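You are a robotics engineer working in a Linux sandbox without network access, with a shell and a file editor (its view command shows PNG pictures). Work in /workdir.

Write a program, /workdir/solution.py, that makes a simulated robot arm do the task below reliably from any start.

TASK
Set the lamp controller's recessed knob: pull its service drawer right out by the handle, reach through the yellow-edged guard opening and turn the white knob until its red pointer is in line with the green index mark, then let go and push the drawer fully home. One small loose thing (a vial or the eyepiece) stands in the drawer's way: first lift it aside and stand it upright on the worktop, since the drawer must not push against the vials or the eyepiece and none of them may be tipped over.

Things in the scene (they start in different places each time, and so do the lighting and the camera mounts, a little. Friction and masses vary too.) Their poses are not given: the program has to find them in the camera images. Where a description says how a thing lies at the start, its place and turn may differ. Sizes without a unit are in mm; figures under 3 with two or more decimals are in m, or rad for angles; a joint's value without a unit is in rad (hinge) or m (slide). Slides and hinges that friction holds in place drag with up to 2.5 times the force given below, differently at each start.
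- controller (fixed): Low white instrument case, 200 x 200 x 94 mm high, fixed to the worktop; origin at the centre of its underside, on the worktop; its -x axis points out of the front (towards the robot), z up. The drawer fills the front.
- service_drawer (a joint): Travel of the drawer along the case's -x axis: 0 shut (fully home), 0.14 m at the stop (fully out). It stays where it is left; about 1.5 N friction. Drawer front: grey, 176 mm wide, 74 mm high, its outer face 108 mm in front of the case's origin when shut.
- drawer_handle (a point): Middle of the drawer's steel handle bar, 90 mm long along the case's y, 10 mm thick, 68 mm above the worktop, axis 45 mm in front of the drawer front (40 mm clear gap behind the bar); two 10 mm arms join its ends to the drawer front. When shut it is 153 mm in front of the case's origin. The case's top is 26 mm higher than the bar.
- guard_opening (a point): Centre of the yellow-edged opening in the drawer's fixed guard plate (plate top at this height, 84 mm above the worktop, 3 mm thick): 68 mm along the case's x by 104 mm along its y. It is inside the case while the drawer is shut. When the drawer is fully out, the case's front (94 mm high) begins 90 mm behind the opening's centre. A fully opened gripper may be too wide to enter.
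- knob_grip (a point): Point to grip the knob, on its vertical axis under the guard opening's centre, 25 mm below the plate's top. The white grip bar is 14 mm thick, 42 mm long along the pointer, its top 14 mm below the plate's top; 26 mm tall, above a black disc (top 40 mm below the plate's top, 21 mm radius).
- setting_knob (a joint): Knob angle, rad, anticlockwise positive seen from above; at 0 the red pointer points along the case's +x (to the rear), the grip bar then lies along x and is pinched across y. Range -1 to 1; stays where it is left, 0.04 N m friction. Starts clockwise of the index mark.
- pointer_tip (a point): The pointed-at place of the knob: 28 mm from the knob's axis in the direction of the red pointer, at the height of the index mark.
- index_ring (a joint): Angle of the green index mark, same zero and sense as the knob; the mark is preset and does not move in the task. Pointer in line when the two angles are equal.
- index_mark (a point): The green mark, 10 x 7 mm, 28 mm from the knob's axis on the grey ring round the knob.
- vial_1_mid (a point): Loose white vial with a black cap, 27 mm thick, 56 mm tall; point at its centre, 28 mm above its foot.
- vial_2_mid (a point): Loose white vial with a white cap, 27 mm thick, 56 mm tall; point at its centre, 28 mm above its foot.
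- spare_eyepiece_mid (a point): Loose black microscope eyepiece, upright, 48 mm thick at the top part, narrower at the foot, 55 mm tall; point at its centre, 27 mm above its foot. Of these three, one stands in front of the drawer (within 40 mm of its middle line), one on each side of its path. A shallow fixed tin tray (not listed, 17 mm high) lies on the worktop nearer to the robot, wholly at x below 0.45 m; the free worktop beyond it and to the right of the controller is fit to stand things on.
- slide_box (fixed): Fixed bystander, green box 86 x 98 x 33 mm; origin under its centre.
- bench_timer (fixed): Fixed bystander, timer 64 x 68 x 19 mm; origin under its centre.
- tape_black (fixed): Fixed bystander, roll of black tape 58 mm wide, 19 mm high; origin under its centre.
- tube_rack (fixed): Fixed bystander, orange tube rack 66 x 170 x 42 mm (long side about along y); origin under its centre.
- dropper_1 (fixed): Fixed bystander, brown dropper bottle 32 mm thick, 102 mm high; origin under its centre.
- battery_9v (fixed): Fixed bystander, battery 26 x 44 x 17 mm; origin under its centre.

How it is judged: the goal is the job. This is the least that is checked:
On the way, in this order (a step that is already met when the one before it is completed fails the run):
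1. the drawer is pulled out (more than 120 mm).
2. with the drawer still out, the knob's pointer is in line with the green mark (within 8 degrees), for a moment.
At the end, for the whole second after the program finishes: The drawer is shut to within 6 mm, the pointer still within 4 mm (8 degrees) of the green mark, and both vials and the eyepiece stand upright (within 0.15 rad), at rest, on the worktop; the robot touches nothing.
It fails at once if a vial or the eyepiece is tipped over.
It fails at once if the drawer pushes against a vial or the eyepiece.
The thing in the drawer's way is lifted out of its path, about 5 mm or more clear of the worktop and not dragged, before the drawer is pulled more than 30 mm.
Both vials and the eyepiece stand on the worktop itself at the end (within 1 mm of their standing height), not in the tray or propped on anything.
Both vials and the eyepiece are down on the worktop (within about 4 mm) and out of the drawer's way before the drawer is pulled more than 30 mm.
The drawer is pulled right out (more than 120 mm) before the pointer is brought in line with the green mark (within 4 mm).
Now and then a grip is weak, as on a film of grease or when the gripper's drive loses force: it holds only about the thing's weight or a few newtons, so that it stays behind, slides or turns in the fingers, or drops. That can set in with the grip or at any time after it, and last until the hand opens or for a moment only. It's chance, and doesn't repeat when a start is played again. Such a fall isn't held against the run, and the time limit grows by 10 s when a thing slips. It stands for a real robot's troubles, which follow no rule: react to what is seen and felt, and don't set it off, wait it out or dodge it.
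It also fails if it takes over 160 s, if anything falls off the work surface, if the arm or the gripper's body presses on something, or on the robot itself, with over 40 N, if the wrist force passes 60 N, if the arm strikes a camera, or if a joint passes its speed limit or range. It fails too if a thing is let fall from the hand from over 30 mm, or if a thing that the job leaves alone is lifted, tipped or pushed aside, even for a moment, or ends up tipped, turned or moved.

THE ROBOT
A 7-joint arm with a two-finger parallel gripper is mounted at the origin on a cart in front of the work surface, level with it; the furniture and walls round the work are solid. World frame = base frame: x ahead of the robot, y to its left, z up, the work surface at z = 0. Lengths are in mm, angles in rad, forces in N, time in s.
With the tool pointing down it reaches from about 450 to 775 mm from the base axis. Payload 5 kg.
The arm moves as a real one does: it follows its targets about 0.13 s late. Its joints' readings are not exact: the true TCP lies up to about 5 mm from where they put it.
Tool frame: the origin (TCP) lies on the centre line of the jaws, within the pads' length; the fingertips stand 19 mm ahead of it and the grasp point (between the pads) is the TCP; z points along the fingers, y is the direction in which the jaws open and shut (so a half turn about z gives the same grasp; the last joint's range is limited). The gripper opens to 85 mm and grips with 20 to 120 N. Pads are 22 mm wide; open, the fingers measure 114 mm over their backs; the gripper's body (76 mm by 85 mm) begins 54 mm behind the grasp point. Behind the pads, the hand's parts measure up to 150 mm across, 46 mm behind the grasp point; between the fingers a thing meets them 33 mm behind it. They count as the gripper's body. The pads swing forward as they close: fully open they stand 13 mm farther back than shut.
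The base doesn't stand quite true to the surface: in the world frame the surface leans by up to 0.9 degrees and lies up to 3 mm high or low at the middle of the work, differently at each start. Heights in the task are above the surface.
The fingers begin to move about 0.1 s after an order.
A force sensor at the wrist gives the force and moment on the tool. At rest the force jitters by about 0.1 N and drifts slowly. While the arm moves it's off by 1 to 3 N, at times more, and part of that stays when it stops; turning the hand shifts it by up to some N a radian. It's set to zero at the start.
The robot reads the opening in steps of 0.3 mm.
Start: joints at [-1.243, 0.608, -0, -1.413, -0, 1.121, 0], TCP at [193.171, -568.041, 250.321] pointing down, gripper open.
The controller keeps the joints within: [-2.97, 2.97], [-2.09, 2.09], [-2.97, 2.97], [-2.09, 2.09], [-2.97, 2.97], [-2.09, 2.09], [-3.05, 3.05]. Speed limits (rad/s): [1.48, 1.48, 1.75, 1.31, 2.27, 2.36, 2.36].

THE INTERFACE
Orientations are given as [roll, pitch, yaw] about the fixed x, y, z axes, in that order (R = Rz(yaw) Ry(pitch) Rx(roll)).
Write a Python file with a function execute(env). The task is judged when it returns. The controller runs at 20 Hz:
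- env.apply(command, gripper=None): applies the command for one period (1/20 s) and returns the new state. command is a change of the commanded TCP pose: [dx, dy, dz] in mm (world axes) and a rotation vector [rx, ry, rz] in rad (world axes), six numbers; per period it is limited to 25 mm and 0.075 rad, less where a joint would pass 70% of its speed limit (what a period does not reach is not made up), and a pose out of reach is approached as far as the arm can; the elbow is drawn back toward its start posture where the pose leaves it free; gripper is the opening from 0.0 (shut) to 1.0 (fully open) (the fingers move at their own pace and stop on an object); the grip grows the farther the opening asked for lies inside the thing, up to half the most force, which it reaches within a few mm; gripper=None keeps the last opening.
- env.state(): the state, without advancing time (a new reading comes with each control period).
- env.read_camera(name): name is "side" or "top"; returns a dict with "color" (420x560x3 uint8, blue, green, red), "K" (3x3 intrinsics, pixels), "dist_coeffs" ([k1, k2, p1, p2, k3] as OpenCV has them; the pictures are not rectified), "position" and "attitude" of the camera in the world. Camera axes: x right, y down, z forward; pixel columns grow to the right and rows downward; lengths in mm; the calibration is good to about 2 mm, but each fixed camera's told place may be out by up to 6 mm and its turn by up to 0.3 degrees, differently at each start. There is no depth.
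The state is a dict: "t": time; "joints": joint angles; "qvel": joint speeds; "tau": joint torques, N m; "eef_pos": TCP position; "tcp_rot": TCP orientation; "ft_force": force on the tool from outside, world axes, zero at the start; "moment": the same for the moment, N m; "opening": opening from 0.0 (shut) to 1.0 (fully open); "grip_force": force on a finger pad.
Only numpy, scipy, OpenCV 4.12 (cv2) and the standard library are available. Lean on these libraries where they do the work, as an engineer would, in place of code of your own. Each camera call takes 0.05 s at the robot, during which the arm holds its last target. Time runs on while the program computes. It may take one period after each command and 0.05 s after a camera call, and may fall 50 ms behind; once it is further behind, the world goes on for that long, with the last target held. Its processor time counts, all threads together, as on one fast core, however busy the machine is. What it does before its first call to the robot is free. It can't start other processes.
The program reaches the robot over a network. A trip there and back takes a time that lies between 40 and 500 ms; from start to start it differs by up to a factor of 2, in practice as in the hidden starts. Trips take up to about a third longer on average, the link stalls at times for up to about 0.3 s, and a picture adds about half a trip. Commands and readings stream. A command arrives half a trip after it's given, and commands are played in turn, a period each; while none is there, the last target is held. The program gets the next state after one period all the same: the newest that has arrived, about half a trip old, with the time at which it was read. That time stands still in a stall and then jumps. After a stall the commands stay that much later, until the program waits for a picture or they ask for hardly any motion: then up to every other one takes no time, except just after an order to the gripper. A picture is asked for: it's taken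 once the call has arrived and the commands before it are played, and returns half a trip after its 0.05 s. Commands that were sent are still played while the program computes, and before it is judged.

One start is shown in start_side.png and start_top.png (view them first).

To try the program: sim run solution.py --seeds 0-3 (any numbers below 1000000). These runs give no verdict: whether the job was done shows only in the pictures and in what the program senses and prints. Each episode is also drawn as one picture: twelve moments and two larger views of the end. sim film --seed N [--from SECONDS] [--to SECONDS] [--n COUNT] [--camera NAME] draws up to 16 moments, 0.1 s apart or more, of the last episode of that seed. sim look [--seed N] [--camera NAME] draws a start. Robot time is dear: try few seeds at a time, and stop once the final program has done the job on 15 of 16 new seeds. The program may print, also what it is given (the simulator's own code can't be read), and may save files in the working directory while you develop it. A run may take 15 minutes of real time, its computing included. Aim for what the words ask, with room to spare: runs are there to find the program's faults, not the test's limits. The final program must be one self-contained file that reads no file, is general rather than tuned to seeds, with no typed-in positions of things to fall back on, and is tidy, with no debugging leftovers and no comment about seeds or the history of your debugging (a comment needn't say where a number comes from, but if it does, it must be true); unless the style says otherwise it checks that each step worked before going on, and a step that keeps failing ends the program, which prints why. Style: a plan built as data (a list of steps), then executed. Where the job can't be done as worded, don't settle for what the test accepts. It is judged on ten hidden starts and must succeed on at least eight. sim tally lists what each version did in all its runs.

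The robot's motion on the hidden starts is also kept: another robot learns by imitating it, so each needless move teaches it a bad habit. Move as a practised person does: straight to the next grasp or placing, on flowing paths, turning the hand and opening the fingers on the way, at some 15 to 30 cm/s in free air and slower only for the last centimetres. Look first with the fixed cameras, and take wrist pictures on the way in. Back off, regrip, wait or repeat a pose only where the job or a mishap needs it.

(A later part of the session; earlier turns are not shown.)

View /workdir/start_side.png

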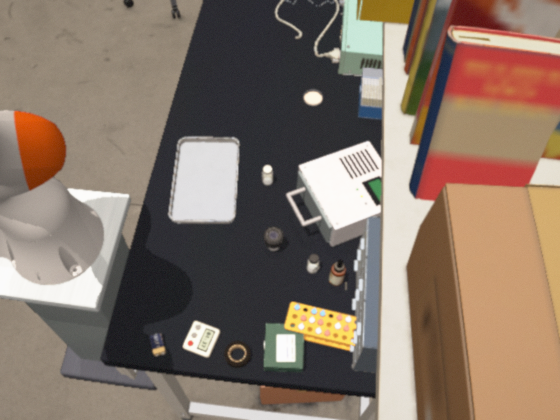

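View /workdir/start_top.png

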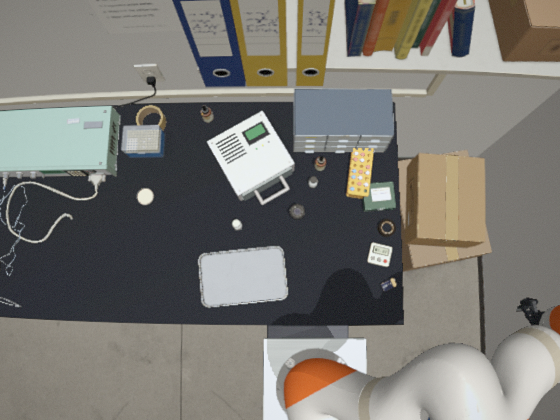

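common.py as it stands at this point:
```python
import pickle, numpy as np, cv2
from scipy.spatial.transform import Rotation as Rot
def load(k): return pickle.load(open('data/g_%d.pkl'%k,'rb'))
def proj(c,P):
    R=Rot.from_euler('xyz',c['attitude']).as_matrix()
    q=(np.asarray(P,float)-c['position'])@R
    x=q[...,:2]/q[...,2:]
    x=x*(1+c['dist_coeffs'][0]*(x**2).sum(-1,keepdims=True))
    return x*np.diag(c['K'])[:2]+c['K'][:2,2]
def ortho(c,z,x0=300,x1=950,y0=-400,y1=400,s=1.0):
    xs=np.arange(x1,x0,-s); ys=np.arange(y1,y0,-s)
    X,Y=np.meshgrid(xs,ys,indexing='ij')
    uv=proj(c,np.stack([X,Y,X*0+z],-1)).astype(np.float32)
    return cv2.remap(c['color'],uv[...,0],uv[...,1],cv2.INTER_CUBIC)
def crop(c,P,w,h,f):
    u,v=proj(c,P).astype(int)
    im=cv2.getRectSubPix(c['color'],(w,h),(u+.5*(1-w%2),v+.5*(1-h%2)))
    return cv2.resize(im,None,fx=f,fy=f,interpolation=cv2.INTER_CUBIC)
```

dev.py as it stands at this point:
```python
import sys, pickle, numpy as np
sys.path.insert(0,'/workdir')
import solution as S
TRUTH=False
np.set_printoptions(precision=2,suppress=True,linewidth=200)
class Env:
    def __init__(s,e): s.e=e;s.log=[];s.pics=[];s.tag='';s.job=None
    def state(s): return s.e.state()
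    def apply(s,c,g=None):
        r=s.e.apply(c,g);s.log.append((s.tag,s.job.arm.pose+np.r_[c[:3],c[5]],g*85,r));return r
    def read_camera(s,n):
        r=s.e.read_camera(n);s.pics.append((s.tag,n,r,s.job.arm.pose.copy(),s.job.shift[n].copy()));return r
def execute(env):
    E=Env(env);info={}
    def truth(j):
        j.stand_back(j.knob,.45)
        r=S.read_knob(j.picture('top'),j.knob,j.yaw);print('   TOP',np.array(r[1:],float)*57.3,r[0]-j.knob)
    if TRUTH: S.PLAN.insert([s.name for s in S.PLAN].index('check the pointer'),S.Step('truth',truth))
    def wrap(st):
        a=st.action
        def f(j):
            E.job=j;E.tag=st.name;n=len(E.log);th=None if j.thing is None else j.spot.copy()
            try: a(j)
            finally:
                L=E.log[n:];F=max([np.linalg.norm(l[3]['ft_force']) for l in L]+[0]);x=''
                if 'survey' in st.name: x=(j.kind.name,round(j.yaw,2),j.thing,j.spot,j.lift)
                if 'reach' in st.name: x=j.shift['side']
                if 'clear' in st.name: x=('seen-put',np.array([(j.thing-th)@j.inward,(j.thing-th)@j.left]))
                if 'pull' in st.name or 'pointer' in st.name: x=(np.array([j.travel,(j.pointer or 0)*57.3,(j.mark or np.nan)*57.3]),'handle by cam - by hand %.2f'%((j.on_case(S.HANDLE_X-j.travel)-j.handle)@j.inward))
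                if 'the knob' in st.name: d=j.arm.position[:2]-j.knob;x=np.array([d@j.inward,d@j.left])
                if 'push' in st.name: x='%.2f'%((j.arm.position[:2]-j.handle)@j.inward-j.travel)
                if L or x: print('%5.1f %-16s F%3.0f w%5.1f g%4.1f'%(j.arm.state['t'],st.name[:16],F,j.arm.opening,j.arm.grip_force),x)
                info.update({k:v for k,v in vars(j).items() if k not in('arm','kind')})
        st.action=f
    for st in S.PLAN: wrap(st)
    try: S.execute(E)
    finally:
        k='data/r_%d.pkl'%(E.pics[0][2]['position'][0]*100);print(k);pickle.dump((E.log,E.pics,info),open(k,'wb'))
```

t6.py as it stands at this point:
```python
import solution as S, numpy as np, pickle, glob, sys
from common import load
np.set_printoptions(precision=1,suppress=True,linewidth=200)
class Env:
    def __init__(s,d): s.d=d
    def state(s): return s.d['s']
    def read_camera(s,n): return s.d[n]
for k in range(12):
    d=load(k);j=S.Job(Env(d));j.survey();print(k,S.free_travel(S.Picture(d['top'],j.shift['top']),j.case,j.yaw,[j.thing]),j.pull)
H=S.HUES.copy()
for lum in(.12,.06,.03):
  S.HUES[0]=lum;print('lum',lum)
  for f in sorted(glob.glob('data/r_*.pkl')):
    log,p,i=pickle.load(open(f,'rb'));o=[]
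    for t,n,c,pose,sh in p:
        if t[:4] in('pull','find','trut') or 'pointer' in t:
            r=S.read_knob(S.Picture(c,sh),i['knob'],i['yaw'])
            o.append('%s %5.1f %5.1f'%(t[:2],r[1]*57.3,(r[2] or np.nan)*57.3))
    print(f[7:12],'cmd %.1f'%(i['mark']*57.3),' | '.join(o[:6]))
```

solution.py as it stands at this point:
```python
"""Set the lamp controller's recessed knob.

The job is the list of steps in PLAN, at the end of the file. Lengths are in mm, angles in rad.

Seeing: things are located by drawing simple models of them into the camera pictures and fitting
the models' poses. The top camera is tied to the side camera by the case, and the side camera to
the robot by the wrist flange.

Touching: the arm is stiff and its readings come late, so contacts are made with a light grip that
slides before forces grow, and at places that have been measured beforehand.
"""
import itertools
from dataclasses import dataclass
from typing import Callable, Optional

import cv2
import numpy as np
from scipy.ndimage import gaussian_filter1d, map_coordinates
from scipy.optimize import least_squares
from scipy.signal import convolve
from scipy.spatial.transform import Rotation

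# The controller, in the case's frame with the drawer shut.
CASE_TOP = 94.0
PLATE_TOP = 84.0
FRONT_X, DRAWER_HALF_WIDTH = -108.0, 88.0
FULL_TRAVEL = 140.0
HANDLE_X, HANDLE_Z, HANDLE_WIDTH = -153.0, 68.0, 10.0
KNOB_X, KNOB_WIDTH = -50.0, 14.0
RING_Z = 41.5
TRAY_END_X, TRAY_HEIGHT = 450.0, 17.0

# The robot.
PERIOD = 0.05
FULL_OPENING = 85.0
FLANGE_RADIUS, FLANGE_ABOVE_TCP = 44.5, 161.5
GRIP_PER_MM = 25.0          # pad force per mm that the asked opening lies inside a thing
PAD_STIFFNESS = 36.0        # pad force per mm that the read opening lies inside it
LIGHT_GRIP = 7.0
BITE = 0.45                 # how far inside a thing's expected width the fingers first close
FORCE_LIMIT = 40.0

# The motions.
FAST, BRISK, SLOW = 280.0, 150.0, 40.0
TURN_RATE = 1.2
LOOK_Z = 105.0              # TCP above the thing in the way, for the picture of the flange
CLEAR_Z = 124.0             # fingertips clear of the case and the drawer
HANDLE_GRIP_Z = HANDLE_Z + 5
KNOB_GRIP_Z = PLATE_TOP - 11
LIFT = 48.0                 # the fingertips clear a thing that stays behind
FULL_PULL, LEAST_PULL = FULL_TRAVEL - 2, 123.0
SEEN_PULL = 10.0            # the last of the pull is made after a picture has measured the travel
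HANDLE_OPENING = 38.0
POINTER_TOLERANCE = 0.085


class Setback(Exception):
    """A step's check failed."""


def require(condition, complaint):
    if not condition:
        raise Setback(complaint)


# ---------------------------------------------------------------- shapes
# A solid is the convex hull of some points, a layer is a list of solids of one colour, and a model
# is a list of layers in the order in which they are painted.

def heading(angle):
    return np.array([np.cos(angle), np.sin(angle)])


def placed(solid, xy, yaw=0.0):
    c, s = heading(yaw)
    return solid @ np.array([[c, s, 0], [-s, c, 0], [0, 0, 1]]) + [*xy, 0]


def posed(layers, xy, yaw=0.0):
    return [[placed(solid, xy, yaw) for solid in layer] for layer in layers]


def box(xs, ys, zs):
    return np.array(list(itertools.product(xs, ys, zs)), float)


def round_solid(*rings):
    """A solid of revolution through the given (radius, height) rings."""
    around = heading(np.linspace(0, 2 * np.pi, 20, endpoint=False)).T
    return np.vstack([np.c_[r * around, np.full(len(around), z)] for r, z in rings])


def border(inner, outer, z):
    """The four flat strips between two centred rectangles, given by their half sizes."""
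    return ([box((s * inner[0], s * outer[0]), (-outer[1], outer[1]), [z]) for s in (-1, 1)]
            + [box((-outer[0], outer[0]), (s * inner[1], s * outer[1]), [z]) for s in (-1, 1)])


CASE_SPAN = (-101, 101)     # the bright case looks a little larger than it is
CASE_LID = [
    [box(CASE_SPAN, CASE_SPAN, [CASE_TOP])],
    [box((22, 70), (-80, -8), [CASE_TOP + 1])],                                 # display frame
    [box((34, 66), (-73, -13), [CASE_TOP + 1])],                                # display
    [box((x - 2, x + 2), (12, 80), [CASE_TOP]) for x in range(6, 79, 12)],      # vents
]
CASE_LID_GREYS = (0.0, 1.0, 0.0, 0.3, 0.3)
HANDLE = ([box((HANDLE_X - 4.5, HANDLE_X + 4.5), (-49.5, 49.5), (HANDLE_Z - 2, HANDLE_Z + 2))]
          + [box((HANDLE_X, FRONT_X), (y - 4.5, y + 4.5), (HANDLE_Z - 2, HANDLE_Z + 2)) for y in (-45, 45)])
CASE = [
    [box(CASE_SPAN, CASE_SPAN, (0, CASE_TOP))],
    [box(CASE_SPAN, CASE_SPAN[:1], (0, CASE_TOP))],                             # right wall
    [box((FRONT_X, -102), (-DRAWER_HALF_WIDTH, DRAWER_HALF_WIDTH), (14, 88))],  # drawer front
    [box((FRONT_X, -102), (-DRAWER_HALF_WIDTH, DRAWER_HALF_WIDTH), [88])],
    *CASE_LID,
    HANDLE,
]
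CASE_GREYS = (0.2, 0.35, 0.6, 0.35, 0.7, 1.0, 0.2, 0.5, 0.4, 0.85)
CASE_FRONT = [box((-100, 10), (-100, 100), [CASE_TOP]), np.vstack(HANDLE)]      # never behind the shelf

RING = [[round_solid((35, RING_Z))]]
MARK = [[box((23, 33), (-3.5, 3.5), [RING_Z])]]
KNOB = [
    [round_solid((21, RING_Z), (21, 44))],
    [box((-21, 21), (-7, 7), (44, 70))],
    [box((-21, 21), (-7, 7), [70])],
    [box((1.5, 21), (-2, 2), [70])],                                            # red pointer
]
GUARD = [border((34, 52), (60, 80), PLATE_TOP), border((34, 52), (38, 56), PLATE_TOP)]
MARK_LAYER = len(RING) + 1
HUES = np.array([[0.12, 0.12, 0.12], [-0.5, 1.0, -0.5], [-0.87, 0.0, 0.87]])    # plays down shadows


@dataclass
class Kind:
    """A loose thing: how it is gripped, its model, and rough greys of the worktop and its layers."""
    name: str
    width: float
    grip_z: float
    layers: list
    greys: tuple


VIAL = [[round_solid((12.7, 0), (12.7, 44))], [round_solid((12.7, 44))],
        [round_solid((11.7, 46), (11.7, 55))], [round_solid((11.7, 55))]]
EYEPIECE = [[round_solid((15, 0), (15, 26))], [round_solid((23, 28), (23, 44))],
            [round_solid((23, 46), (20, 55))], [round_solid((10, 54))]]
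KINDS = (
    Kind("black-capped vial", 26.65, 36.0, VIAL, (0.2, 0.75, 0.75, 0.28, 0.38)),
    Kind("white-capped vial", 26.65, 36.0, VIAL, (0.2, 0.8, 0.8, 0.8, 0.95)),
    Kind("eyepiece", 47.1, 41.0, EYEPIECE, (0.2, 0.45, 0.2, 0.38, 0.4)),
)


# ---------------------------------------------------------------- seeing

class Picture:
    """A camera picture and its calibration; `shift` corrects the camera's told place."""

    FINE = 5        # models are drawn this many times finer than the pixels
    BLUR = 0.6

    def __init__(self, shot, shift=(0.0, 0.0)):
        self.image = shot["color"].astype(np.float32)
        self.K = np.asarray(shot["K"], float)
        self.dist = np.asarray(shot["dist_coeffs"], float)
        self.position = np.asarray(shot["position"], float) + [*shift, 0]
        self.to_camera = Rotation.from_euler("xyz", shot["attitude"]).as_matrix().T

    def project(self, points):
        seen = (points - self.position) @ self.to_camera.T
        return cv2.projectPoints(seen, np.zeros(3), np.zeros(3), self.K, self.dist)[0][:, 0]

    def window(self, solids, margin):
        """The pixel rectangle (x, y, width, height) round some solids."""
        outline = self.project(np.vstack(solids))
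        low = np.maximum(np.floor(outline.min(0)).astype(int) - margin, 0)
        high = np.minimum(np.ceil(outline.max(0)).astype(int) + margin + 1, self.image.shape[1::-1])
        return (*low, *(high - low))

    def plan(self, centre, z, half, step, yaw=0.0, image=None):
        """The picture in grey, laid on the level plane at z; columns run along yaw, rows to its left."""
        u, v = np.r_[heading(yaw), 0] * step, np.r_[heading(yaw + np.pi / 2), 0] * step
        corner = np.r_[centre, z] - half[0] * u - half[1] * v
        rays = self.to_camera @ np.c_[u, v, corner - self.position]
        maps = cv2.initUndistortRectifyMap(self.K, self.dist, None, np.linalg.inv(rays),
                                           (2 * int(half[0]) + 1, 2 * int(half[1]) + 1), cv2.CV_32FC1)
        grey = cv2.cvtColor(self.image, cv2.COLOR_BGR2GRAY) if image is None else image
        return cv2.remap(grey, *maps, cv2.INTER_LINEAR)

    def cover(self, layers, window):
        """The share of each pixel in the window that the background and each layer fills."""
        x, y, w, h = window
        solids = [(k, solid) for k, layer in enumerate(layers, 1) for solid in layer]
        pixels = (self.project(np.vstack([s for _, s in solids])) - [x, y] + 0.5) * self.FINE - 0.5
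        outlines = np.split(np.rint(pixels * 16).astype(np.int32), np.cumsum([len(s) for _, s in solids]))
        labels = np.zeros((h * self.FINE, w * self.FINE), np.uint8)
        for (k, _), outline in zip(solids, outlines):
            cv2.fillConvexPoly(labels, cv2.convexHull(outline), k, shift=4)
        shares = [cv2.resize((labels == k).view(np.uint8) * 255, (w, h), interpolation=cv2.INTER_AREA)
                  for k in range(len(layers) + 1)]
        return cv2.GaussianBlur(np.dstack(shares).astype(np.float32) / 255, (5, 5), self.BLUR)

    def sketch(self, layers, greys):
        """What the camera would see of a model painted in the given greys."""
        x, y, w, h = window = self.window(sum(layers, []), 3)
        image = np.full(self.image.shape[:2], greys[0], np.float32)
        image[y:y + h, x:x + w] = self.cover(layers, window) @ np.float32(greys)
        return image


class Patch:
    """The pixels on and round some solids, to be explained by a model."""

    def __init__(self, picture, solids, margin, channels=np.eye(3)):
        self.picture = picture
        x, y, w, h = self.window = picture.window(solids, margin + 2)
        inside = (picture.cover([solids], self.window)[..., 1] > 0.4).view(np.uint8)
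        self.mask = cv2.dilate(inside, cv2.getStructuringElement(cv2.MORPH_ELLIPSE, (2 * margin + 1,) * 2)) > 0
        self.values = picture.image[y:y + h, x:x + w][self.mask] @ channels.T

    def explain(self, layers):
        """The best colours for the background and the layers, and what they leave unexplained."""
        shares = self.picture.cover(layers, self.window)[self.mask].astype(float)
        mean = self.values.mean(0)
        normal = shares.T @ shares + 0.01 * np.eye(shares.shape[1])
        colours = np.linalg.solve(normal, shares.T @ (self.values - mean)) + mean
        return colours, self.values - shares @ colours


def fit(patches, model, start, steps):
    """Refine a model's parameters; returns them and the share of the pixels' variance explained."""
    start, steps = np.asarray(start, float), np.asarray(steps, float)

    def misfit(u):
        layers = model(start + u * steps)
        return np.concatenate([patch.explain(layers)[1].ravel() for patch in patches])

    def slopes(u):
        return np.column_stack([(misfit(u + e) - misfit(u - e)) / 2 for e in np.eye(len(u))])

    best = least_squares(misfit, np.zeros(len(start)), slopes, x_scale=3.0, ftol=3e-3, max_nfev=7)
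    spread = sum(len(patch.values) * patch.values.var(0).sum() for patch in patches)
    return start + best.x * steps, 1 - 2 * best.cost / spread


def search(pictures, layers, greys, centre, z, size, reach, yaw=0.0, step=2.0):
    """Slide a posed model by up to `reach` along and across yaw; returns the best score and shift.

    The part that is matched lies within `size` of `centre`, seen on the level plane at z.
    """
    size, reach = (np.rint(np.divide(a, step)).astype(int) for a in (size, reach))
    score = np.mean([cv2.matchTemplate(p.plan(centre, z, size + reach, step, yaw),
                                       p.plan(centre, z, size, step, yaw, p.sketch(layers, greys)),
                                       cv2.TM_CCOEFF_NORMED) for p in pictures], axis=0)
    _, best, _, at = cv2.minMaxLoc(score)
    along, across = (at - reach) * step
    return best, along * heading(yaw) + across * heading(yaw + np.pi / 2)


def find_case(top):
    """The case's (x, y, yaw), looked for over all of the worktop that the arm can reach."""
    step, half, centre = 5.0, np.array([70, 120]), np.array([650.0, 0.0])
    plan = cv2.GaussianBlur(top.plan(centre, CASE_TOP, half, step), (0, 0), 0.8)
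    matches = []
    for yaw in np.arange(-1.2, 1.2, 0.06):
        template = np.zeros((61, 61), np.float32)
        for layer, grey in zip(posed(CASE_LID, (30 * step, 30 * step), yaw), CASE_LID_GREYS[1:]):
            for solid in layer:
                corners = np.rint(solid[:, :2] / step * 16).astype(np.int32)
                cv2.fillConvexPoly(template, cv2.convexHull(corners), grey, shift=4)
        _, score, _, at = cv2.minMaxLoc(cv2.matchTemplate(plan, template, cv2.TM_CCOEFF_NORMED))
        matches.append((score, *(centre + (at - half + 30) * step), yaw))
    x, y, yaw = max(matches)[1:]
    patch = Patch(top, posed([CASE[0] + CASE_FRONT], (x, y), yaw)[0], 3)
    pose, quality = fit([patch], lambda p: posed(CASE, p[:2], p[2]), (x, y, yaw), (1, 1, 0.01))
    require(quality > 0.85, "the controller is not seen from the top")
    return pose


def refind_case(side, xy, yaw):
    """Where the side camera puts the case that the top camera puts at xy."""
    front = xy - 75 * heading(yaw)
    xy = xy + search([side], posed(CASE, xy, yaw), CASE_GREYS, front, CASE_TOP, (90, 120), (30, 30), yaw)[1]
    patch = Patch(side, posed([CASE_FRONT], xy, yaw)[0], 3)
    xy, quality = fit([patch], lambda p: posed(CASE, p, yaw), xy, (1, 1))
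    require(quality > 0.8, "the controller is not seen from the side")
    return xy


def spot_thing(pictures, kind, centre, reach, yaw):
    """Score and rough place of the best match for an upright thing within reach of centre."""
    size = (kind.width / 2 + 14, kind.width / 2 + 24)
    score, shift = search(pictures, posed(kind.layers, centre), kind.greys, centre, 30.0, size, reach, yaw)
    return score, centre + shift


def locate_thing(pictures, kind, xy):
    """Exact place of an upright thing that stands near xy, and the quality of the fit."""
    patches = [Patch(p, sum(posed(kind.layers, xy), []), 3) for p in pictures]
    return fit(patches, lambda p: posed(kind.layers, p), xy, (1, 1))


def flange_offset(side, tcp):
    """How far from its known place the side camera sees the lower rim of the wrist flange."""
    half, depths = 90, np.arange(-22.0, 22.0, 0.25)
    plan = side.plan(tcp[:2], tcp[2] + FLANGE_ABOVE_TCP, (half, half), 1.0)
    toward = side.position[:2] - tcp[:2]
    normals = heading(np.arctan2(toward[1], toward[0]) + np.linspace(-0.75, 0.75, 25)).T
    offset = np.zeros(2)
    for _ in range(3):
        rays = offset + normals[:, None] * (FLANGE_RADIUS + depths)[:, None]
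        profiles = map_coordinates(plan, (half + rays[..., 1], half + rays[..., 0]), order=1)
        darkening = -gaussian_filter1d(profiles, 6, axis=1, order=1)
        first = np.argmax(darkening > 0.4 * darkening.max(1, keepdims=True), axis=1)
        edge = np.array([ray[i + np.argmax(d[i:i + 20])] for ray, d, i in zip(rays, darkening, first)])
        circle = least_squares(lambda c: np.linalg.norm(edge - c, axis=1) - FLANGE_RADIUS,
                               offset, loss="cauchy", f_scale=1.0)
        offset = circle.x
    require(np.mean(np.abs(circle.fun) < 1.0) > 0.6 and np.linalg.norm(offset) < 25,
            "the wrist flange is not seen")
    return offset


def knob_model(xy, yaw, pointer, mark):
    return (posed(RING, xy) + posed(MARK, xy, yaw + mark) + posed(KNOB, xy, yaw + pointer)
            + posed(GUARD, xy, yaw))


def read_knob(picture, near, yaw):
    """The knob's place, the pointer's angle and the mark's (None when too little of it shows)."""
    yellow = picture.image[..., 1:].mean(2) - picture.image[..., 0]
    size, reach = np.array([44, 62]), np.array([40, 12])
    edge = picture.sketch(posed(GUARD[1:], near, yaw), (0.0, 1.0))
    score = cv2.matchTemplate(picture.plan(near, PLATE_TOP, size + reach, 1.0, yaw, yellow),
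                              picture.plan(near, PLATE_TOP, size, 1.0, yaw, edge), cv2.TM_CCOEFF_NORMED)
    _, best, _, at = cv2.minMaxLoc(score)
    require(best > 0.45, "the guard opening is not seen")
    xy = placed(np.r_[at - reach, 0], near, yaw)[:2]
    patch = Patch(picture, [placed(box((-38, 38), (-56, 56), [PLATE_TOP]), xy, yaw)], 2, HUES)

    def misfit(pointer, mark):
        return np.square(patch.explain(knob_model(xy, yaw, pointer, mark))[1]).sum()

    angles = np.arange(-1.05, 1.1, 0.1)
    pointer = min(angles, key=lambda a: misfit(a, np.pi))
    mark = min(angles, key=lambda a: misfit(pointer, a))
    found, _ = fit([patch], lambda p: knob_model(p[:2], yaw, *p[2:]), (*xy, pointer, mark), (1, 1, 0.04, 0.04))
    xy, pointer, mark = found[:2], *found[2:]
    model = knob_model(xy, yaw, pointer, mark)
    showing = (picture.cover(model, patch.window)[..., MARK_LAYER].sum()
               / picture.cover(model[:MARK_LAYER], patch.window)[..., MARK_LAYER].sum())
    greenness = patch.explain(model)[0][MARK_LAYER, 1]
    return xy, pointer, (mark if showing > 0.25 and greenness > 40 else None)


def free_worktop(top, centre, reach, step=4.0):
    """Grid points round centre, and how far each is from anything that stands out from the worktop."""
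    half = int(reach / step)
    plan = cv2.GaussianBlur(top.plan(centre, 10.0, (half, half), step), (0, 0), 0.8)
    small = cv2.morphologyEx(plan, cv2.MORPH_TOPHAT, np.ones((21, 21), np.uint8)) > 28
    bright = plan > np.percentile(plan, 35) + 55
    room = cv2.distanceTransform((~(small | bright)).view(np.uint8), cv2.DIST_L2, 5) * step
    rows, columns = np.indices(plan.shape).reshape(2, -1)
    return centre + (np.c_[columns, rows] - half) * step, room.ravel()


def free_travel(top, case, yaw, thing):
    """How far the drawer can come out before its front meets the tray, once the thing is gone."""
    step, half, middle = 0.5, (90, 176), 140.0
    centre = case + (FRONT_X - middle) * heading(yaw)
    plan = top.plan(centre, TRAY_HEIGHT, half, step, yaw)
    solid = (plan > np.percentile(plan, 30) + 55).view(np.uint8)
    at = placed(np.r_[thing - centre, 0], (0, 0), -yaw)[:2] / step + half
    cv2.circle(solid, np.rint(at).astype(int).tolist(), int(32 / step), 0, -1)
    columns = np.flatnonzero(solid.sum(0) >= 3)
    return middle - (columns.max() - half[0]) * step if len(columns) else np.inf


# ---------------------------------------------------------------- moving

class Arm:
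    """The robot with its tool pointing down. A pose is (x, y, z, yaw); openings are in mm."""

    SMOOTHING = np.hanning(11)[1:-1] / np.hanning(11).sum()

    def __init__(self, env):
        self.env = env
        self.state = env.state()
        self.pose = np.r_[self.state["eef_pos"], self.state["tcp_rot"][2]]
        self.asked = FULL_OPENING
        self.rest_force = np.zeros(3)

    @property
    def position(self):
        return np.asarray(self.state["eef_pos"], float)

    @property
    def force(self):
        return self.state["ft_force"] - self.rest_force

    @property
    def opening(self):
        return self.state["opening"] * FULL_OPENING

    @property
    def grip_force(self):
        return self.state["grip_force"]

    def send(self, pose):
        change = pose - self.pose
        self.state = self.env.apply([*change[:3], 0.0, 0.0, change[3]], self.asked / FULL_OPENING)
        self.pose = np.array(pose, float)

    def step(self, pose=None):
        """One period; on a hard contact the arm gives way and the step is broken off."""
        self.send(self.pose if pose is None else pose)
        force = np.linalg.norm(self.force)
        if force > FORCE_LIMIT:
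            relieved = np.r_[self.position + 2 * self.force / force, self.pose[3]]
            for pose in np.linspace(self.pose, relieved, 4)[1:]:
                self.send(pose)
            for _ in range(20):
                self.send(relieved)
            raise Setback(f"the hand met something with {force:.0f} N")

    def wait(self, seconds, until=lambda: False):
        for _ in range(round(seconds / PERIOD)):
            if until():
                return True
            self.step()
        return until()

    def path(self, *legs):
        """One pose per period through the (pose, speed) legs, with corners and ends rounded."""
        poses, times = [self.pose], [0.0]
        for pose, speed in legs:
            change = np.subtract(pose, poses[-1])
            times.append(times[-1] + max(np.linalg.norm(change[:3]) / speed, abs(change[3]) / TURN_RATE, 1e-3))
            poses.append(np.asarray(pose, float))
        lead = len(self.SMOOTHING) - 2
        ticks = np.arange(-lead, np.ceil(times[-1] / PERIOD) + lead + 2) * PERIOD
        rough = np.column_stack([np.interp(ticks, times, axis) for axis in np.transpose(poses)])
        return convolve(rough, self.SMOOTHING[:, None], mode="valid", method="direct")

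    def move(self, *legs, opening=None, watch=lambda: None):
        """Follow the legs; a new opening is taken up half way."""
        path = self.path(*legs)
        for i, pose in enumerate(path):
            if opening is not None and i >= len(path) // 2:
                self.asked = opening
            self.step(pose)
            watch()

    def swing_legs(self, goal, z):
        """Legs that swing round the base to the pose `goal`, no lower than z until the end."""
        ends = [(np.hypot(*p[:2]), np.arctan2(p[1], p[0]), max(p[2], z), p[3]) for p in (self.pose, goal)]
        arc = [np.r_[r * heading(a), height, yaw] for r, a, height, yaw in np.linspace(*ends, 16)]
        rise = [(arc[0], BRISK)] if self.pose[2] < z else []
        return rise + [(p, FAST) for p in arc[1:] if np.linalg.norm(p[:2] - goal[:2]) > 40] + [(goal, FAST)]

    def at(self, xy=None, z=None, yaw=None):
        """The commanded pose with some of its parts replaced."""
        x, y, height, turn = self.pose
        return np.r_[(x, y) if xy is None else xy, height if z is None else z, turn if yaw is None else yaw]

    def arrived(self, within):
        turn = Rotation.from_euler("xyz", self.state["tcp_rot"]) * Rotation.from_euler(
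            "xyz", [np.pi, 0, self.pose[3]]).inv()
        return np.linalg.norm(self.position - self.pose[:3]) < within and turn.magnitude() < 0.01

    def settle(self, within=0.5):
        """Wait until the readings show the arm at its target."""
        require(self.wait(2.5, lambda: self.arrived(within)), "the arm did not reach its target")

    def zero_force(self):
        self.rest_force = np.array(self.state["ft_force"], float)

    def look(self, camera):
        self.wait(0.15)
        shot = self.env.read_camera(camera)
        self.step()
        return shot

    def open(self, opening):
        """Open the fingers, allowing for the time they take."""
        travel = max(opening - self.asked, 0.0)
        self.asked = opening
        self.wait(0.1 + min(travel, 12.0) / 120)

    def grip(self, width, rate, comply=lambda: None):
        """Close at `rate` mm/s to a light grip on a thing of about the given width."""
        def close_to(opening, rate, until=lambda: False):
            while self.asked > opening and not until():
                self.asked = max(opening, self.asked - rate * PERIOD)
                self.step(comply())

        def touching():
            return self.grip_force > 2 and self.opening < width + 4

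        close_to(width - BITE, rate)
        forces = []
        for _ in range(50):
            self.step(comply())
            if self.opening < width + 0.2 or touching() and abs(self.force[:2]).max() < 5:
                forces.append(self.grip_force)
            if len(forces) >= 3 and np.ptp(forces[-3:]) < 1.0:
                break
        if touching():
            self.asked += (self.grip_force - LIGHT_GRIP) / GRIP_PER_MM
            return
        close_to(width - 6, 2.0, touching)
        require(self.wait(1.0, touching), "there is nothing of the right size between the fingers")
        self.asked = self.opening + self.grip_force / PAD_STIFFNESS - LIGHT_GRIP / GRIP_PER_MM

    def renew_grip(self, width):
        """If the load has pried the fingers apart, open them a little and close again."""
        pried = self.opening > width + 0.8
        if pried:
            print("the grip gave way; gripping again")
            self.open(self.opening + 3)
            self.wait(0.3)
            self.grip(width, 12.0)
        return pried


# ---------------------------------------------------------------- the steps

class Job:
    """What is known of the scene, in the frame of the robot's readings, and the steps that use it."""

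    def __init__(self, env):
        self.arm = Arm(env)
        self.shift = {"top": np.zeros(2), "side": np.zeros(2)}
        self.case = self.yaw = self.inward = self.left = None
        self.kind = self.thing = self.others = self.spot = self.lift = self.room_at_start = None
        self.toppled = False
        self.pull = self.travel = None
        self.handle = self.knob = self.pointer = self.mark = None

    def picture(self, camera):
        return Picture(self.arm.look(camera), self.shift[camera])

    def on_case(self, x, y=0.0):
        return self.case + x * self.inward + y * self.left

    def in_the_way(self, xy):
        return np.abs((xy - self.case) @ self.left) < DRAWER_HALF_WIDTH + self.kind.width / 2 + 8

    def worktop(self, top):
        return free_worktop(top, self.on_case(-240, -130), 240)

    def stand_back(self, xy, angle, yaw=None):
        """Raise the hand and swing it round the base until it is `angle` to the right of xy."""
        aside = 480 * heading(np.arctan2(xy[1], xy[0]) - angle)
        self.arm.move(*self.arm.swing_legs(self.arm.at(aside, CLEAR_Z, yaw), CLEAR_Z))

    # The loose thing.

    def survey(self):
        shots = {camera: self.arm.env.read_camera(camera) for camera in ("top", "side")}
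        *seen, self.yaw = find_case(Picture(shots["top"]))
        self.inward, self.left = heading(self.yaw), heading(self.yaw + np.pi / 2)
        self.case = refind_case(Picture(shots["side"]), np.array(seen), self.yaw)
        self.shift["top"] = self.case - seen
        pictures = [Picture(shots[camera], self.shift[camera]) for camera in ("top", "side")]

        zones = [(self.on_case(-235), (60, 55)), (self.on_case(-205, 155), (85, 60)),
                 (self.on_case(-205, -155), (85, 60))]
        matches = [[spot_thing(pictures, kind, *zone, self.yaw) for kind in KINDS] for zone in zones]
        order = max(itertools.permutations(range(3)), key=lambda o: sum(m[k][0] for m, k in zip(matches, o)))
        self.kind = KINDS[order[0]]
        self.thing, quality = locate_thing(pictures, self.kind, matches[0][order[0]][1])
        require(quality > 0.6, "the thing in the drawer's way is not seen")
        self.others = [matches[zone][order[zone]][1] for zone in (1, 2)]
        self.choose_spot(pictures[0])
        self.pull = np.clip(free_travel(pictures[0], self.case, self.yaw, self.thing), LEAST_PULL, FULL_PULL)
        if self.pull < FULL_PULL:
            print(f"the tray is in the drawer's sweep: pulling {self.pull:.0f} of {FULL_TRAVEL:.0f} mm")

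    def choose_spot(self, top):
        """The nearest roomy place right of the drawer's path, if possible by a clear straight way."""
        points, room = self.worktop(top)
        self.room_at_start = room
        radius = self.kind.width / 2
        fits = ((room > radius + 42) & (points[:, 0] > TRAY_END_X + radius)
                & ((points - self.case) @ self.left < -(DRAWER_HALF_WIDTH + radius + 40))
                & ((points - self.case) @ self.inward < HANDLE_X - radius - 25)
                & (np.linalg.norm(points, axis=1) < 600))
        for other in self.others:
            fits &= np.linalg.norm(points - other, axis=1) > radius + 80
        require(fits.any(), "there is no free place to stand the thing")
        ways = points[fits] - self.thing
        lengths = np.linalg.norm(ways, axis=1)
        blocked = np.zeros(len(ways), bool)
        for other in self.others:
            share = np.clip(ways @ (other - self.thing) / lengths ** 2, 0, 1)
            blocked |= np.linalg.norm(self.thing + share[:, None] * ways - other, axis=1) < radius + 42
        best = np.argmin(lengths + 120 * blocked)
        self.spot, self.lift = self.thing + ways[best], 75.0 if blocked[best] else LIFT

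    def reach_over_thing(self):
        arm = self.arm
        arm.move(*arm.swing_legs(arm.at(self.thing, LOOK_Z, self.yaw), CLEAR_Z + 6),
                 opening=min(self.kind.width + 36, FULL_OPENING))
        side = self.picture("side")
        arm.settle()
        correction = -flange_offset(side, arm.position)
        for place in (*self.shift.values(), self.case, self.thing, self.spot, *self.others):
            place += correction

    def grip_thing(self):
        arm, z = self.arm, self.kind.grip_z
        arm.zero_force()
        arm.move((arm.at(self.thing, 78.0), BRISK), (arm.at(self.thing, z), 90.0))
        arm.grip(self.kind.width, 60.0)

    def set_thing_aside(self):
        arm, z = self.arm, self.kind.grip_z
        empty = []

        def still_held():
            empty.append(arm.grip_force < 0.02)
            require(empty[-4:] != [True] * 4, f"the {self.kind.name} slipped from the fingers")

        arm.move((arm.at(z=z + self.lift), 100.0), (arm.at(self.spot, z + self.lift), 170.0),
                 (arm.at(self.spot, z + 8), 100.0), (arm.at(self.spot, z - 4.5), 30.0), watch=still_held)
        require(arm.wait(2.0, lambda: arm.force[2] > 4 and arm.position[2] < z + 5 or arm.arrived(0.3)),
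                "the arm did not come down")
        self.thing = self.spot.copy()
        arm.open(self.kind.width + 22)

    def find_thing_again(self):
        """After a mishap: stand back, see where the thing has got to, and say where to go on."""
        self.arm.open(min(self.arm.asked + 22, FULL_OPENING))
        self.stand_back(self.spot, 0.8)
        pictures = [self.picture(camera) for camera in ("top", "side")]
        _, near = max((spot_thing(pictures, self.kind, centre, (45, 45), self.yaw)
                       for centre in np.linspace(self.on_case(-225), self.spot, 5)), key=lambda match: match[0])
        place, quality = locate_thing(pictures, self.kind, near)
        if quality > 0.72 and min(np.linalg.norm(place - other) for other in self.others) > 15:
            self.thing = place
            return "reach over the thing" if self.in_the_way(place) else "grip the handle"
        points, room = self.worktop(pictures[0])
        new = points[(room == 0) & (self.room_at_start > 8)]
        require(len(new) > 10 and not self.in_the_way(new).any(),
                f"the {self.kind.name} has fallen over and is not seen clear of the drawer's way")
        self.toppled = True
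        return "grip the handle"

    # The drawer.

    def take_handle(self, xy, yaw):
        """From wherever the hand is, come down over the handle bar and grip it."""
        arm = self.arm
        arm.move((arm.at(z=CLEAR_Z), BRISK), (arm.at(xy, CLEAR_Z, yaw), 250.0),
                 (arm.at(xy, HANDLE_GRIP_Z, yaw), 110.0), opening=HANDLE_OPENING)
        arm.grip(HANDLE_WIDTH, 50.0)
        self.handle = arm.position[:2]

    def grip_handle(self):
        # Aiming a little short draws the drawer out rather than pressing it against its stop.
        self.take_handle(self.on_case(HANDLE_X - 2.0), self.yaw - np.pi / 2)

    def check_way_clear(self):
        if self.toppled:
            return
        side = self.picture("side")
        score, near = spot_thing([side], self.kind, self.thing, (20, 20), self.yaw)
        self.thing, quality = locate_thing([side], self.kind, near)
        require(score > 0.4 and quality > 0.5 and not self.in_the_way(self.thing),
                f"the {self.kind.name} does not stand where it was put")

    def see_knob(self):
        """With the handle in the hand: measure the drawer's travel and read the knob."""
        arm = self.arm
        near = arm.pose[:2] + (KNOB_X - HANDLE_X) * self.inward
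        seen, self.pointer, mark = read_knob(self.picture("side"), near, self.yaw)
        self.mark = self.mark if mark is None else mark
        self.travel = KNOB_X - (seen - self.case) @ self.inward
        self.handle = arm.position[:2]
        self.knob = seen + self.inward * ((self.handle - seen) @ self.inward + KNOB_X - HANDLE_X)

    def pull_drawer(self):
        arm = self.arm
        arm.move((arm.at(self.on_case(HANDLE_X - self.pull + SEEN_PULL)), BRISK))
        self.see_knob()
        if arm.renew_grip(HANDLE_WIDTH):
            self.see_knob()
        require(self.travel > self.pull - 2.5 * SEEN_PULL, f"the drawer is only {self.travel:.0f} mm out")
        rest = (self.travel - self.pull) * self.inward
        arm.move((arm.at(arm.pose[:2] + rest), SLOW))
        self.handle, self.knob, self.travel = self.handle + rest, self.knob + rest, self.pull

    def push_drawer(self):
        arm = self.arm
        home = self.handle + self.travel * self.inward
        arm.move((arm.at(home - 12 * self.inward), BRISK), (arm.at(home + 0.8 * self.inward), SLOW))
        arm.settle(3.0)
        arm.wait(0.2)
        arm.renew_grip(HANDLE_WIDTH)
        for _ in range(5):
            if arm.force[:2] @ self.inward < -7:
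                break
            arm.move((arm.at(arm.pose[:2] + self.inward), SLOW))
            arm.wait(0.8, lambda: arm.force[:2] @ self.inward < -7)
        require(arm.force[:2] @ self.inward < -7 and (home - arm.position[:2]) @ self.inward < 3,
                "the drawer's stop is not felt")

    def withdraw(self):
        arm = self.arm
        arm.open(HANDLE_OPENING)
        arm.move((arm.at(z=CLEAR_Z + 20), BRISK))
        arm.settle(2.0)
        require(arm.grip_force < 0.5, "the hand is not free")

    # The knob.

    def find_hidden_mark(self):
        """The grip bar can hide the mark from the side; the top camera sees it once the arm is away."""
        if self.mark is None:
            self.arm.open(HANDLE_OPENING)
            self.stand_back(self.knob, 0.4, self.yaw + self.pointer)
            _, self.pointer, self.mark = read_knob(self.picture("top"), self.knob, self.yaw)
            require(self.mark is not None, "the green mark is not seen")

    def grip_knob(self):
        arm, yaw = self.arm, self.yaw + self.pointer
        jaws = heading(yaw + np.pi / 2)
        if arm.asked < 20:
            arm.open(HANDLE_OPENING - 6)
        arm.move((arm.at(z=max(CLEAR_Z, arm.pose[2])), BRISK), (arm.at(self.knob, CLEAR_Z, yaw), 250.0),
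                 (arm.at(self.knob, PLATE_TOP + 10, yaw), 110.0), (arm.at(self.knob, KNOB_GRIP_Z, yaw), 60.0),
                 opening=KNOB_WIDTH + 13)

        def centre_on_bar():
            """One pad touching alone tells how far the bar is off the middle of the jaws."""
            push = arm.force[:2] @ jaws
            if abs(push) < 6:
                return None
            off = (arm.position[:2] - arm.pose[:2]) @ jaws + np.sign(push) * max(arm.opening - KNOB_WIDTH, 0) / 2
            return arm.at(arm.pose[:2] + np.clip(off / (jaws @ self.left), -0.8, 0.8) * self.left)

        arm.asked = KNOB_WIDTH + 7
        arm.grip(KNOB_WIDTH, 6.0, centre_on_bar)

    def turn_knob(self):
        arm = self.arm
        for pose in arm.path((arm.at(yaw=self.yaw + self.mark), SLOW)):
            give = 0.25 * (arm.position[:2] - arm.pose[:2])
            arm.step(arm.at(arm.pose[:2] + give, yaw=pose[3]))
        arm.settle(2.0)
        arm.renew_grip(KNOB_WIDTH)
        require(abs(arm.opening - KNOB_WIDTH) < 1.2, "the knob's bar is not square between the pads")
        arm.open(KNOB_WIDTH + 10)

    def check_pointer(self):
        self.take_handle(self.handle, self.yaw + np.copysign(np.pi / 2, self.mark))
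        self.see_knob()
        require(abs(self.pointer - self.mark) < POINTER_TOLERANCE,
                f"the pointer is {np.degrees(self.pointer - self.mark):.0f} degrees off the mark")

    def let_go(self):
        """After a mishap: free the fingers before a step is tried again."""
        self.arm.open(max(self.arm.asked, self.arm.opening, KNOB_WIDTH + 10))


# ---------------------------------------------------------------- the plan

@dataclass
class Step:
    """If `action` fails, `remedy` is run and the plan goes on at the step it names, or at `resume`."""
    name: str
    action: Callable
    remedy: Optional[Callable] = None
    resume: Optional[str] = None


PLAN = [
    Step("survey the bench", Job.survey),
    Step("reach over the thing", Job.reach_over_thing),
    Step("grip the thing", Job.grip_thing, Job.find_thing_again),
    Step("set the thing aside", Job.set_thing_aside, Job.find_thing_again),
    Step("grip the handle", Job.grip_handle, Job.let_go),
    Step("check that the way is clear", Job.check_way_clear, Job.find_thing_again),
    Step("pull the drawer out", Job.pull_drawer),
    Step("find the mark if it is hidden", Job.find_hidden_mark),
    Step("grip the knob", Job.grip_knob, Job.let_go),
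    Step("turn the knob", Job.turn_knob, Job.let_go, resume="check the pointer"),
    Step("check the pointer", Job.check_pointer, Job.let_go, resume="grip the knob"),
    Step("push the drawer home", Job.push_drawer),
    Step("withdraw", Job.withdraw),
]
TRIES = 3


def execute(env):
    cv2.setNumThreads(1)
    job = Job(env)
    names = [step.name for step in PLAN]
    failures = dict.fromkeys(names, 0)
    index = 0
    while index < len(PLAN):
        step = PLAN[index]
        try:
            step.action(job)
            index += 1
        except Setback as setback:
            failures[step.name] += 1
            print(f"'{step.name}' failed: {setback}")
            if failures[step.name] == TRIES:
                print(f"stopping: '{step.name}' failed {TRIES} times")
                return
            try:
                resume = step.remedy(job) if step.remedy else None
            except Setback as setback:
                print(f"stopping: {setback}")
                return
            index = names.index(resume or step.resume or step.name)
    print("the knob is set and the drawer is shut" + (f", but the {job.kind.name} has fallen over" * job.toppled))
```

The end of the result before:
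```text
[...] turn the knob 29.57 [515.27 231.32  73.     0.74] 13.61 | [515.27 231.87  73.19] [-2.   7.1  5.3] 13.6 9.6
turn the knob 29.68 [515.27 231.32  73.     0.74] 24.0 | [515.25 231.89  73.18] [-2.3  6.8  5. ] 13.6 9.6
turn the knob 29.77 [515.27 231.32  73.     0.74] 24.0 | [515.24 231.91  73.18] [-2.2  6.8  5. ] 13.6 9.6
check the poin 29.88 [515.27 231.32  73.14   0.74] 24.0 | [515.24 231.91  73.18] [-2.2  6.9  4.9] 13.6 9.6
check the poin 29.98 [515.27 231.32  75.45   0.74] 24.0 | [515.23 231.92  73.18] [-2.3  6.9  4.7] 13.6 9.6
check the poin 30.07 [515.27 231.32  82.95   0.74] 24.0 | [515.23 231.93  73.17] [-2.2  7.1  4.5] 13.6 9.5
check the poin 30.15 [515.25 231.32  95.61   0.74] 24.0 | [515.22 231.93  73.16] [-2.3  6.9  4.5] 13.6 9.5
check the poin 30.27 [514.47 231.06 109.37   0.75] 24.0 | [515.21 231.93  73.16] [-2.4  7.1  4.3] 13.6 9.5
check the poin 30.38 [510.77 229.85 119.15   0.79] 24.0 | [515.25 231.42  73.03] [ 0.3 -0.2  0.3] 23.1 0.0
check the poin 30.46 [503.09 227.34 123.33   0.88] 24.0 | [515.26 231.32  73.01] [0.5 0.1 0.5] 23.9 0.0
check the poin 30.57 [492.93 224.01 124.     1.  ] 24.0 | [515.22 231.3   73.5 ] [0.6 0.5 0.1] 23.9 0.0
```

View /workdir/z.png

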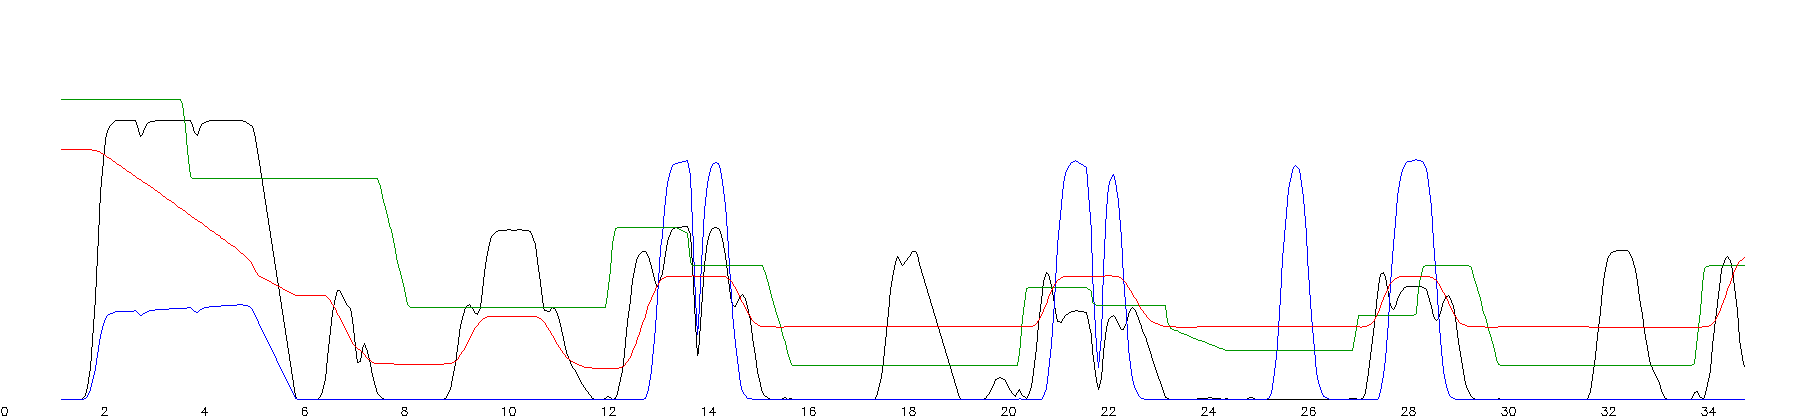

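```bash
cd /workdir; python3 - <<'E'
s=open('solution.py').read()
def R(a,b):
    global s
    assert a in s,a
    s=s.replace(a,b)
def B(a,b,new):
    global s
    i=s.index(a);j=s.index(b,i);s=s[:i]+new+s[j:]
R("CASE_LID_GREYS = (0.0, 1.0,","CASE_LID_GREYS = (1.0,");R("CASE_LID_GREYS[1:]","CASE_LID_GREYS")
R("# never behind the shelf","# the shelf can hide the rear")
R("KNOB_GRIP_Z = PLATE_TOP - 11","KNOB_GRIP_Z = PLATE_TOP - 10")
R("TURN_RATE = 1.2","TURN_RATE = 1.3")
R("HANDLE_OPENING = 38.0","HANDLE_OPENING, KNOB_OPENING = 38.0, 30.0")
R("opening=KNOB_WIDTH + 13","opening=KNOB_OPENING");R("arm.open(HANDLE_OPENING - 6)","arm.open(KNOB_OPENING)")
R("def placed(solid",'''def bearing(point):
    return np.arctan2(point[1], point[0])


def placed(solid''')
R("""    toward = side.position[:2] - tcp[:2]
    normals = heading(np.arctan2(toward[1], toward[0]) +""","    normals = heading(bearing(side.position - tcp) +")
R("np.arctan2(p[1], p[0])","bearing(p)");R("np.arctan2(xy[1], xy[0])","bearing(xy)")
R("""            times.append(times[-1] + max(np.linalg.norm(change[:3]) / speed, abs(change[3]) / TURN_RATE, 1e-3))
""","""            twist = max(abs(change[3]), abs(change[3] - bearing(pose) + bearing(poses[-1])))
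            times.append(times[-1] + max(np.linalg.norm(change[:3]) / speed, twist / TURN_RATE, 1e-3))
""")
B("    def grip(self","    def renew_grip",'''    def close(self, opening, rate, comply=lambda: None, until=lambda: False):
        """Close the fingers at `rate` mm/s; `comply` may give a new pose for each period."""
        while self.asked > opening and not until():
            self.asked = max(opening, self.asked - rate * PERIOD)
            self.step(comply())

    def grip(self, width, rate, comply=lambda: None):
        """Close to a light grip on a thing of about the given width, and feel that it is there."""
        def touching():
            return self.grip_force > 2 and self.opening < width + 4

        self.close(width - BITE, rate, comply)
        forces = []
        for _ in range(50):
            self.step(comply())
            if self.opening < width + 0.2 or touching() and abs(self.force[:2]).max() < 5:
                forces.append(self.grip_force)
            if len(forces) >= 3 and np.ptp(forces[-3:]) < 1.0:
                break
        if touching():
            self.asked += (self.grip_force - LIGHT_GRIP) / GRIP_PER_MM
            return
        self.close(width - 3, 2.0, until=touching)
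        require(self.wait(1.0, touching), "no grip is felt")
        self.asked = self.opening + self.grip_force / PAD_STIFFNESS - LIGHT_GRIP / GRIP_PER_MM

''')
B("    def take_handle","    def pull_drawer",'''    def take_handle(self, xy, yaw):
        """Come down over the handle bar and grip it; returns a side picture taken as the grip sets."""
        arm = self.arm
        arm.move((arm.at(z=CLEAR_Z), BRISK), (arm.at(xy, CLEAR_Z, yaw), 250.0),
                 (arm.at(xy, HANDLE_GRIP_Z, yaw), 110.0), opening=HANDLE_OPENING)
        arm.close(HANDLE_WIDTH - BITE, 50.0)
        side = self.picture("side")
        arm.grip(HANDLE_WIDTH, 50.0)
        return side

    def grip_handle(self):
        # Aiming a little short draws the drawer out rather than pressing it against its stop.
        self.view = self.take_handle(self.on_case(HANDLE_X - 2.0), self.yaw - np.pi / 2)

    def check_way_clear(self):
        if self.toppled:
            return
        score, near = spot_thing([self.view], self.kind, self.thing, (20, 20), self.yaw)
        seen, quality = locate_thing([self.view], self.kind, near)
        require(score > 0.4 and quality > 0.5 and not self.in_the_way(seen),
                f"the {self.kind.name} does not stand where it was put")
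        # The jaws centred the thing, so where it is seen shows the camera's sideways error. The
        # worktop's lean adds to that error there, so only half of it is carried over to the knob.
        self.sideways = 0.5 * np.clip((self.thing - seen) @ self.left, -6, 6)

    def see_knob(self, side):
        """With the handle in the hand: measure the drawer's travel and read the knob."""
        self.handle = self.arm.position[:2]
        felt = self.handle + (KNOB_X - HANDLE_X) * self.inward
        seen, self.pointer, mark = read_knob(side, felt, self.yaw)
        self.mark = self.mark if mark is None else mark
        self.travel = KNOB_X - (seen - self.case) @ self.inward
        self.knob = felt + ((seen - felt) @ self.left + self.sideways) * self.left

''')
R("""        self.see_knob()
        if arm.renew_grip(HANDLE_WIDTH):
            self.see_knob()
""","""        side = self.picture("side")
        if arm.renew_grip(HANDLE_WIDTH):
            side = self.picture("side")
        self.see_knob(side)
""")
R("""        self.take_handle(self.handle, self.yaw + np.copysign(np.pi / 2, self.mark))
        self.see_knob()
""","""        self.see_knob(self.take_handle(self.handle, self.yaw + np.copysign(np.pi / 2, self.mark)))
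""")
R("        self.toppled = False\n","        self.toppled = False\n        self.view = None\n        self.sideways = 0.0\n")
R("if abs(push) < 6:","if abs(push) < 5 or arm.grip_force < 1.5:")
R("""        arm.asked = KNOB_WIDTH + 7
        arm.grip(KNOB_WIDTH, 6.0,""","""        arm.close(KNOB_WIDTH + 7, 60.0)
        arm.grip(KNOB_WIDTH, 8.0,""")
open('solution.py','w').write(s)
s=open('dev.py').read()
R("        r=s.e.apply(c,g);","""        f=FAULTS.get(s.tag)
        if f and s.tag not in s.done: s.active=s.tag;s.done.add(s.tag);s.n=0;s.g0=g
        if s.active:
            s.n+=1;f=FAULTS[s.active]
            if g>s.g0+2/85: s.active=None
            elif s.n>f[0]: g=s.g0+min(f[1],(s.n-f[0])*f[2])/85
        r=s.e.apply(c,g);""")
R("s.job=None","s.job=None;s.done=set();s.active=None")
R("TRUTH=False","TRUTH=False\nFAULTS={}")
open('dev.py','w').write(s)
open('devf.py','w').write(s.replace("FAULTS={}","FAULTS={'set the thing aside':(0,1.2,2),'pull the drawer out':(4,20,2),'turn the knob':(3,8,1),'push the drawer home':(4,16,2)}"))
E
sim run devf.py --seeds 14-15
python3 - <<'E'
import pickle,numpy as np,cv2,glob
from common import crop
ims=[]
for f in glob.glob('data/r_*.pkl'):
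    log,p,i=pickle.load(open(f,'rb'))
    ims+=[crop(c,[*i['knob'],65],130,130,2) for t,n,c,pose,sh in p if t[:4]=='find']
cv2.imwrite('z.png',np.hstack(ims))
E
```

View /workdir/z.png

```text
seed 14: ran (54.92 s, 0.11 s of it while the program computed)
  peaks (forces smoothed over 0.04 s; joint_speed as a share of its limit): {'wrist_N': 14.24, 'joint_speed': 0.5}
  printed:
      0.0 survey the bench F  0 w 85.1 g 0.0 ('eyepiece', np.float64(0.4), array([518.93, 138.81]), array([516.57, -33.87]), 48.0)
      5.8 reach over the t F  2 w 83.1 g 0.0 [0.89 6.6 ]
      8.1 grip the thing   F  2 w 46.7 g 3.7 
      8.8 set the thing as F  2 w 47.6 g 0.0 
    'set the thing aside' failed: the eyepiece slipped from the fingers
     16.9 reach over the t F  2 w 83.1 g 0.0 [1.31 6.61]
     19.3 grip the thing   F  2 w 46.7 g 3.7 
     22.4 set the thing as F 12 w 46.7 g 5.6 
     27.0 grip the handle  F 13 w  9.8 g 6.4 
     27.0 check that the w F  0 w  9.8 g 6.4 ('seen-put', array([0., 0.]))
    the grip gave way; gripping again
     33.8 pull the drawer  F  9 w  9.8 g 6.8 (array([138.  , -26.58,  24.26]), 'handle by cam - by hand -1.14')
     38.0 grip the knob    F  9 w 13.9 g10.4 [0.19 0.63]
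    the grip gave way; gripping again
     42.0 turn the knob    F  8 w 14.2 g30.2 [0.19 0.81]
     45.8 check the pointe F  4 w  9.8 g 6.3 (array([137.93,  20.83,  23.3 ]), 'handle by cam - by hand -1.20')
    the grip gave way; gripping again
     51.5 push the drawer  F  8 w  9.8 g 7.3 0.87
     53.1 withdraw         F 14 w 38.1 g 0.0 
    the knob is set and the drawer is shut
    data/r_25644.pkl
seed 15: ran (58.06 s, 0.08 s of it while the program computed)
  peaks (forces smoothed over 0.04 s; joint_speed as a share of its limit): {'wrist_N': 19.15, 'joint_speed': 0.5}
  printed:
      0.0 survey the bench F  0 w 85.1 g 0.0 ('white-capped vial', np.float64(0.12), array([475.49, 188.76]), array([469.42,   8.98]), 75.0)
      6.3 reach over the t F  3 w 62.7 g 0.0 [1.68 0.44]
      8.9 grip the thing   F  2 w 26.3 g 6.5 
     10.1 set the thing as F  2 w 27.5 g 0.0 
    'set the thing aside' failed: the white-capped vial slipped from the fingers
     18.5 reach over the t F  4 w 62.7 g 0.0 [1.81 0.36]
     21.0 grip the thing   F  2 w 26.3 g 6.4 
     25.0 set the thing as F 18 w 26.3 g 8.6 
     29.8 grip the handle  F 20 w  9.8 g 6.4 
     29.8 check that the w F  0 w  9.8 g 6.4 ('seen-put', array([0., 0.]))
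    the grip gave way; gripping again
     37.1 pull the drawer  F  8 w  9.8 g 6.8 (array([138.  , -28.73,  40.88]), 'handle by cam - by hand -1.06')
     41.2 grip the knob    F  6 w 14.2 g 3.0 [0.23 0.39]
    the grip gave way; gripping again
     45.6 turn the knob    F  6 w 14.2 g27.9 [0.43 0.56]
     49.4 check the pointe F  3 w  9.8 g 6.3 (array([138.32,  38.68,  40.82]), 'handle by cam - by hand -1.50')
    the grip gave way; gripping again
     54.5 push the drawer  F 10 w  9.8 g 6.7 0.30
     56.2 withdraw         F 10 w 38.1 g 0.0 
    the knob is set and the drawer is shut
    data/r_26689.pkl
seed 14 drawn, picture: /workdir/pics/film_33_14.png
seed 15 drawn, picture: /workdir/pics/film_33_15.png
2 run
```

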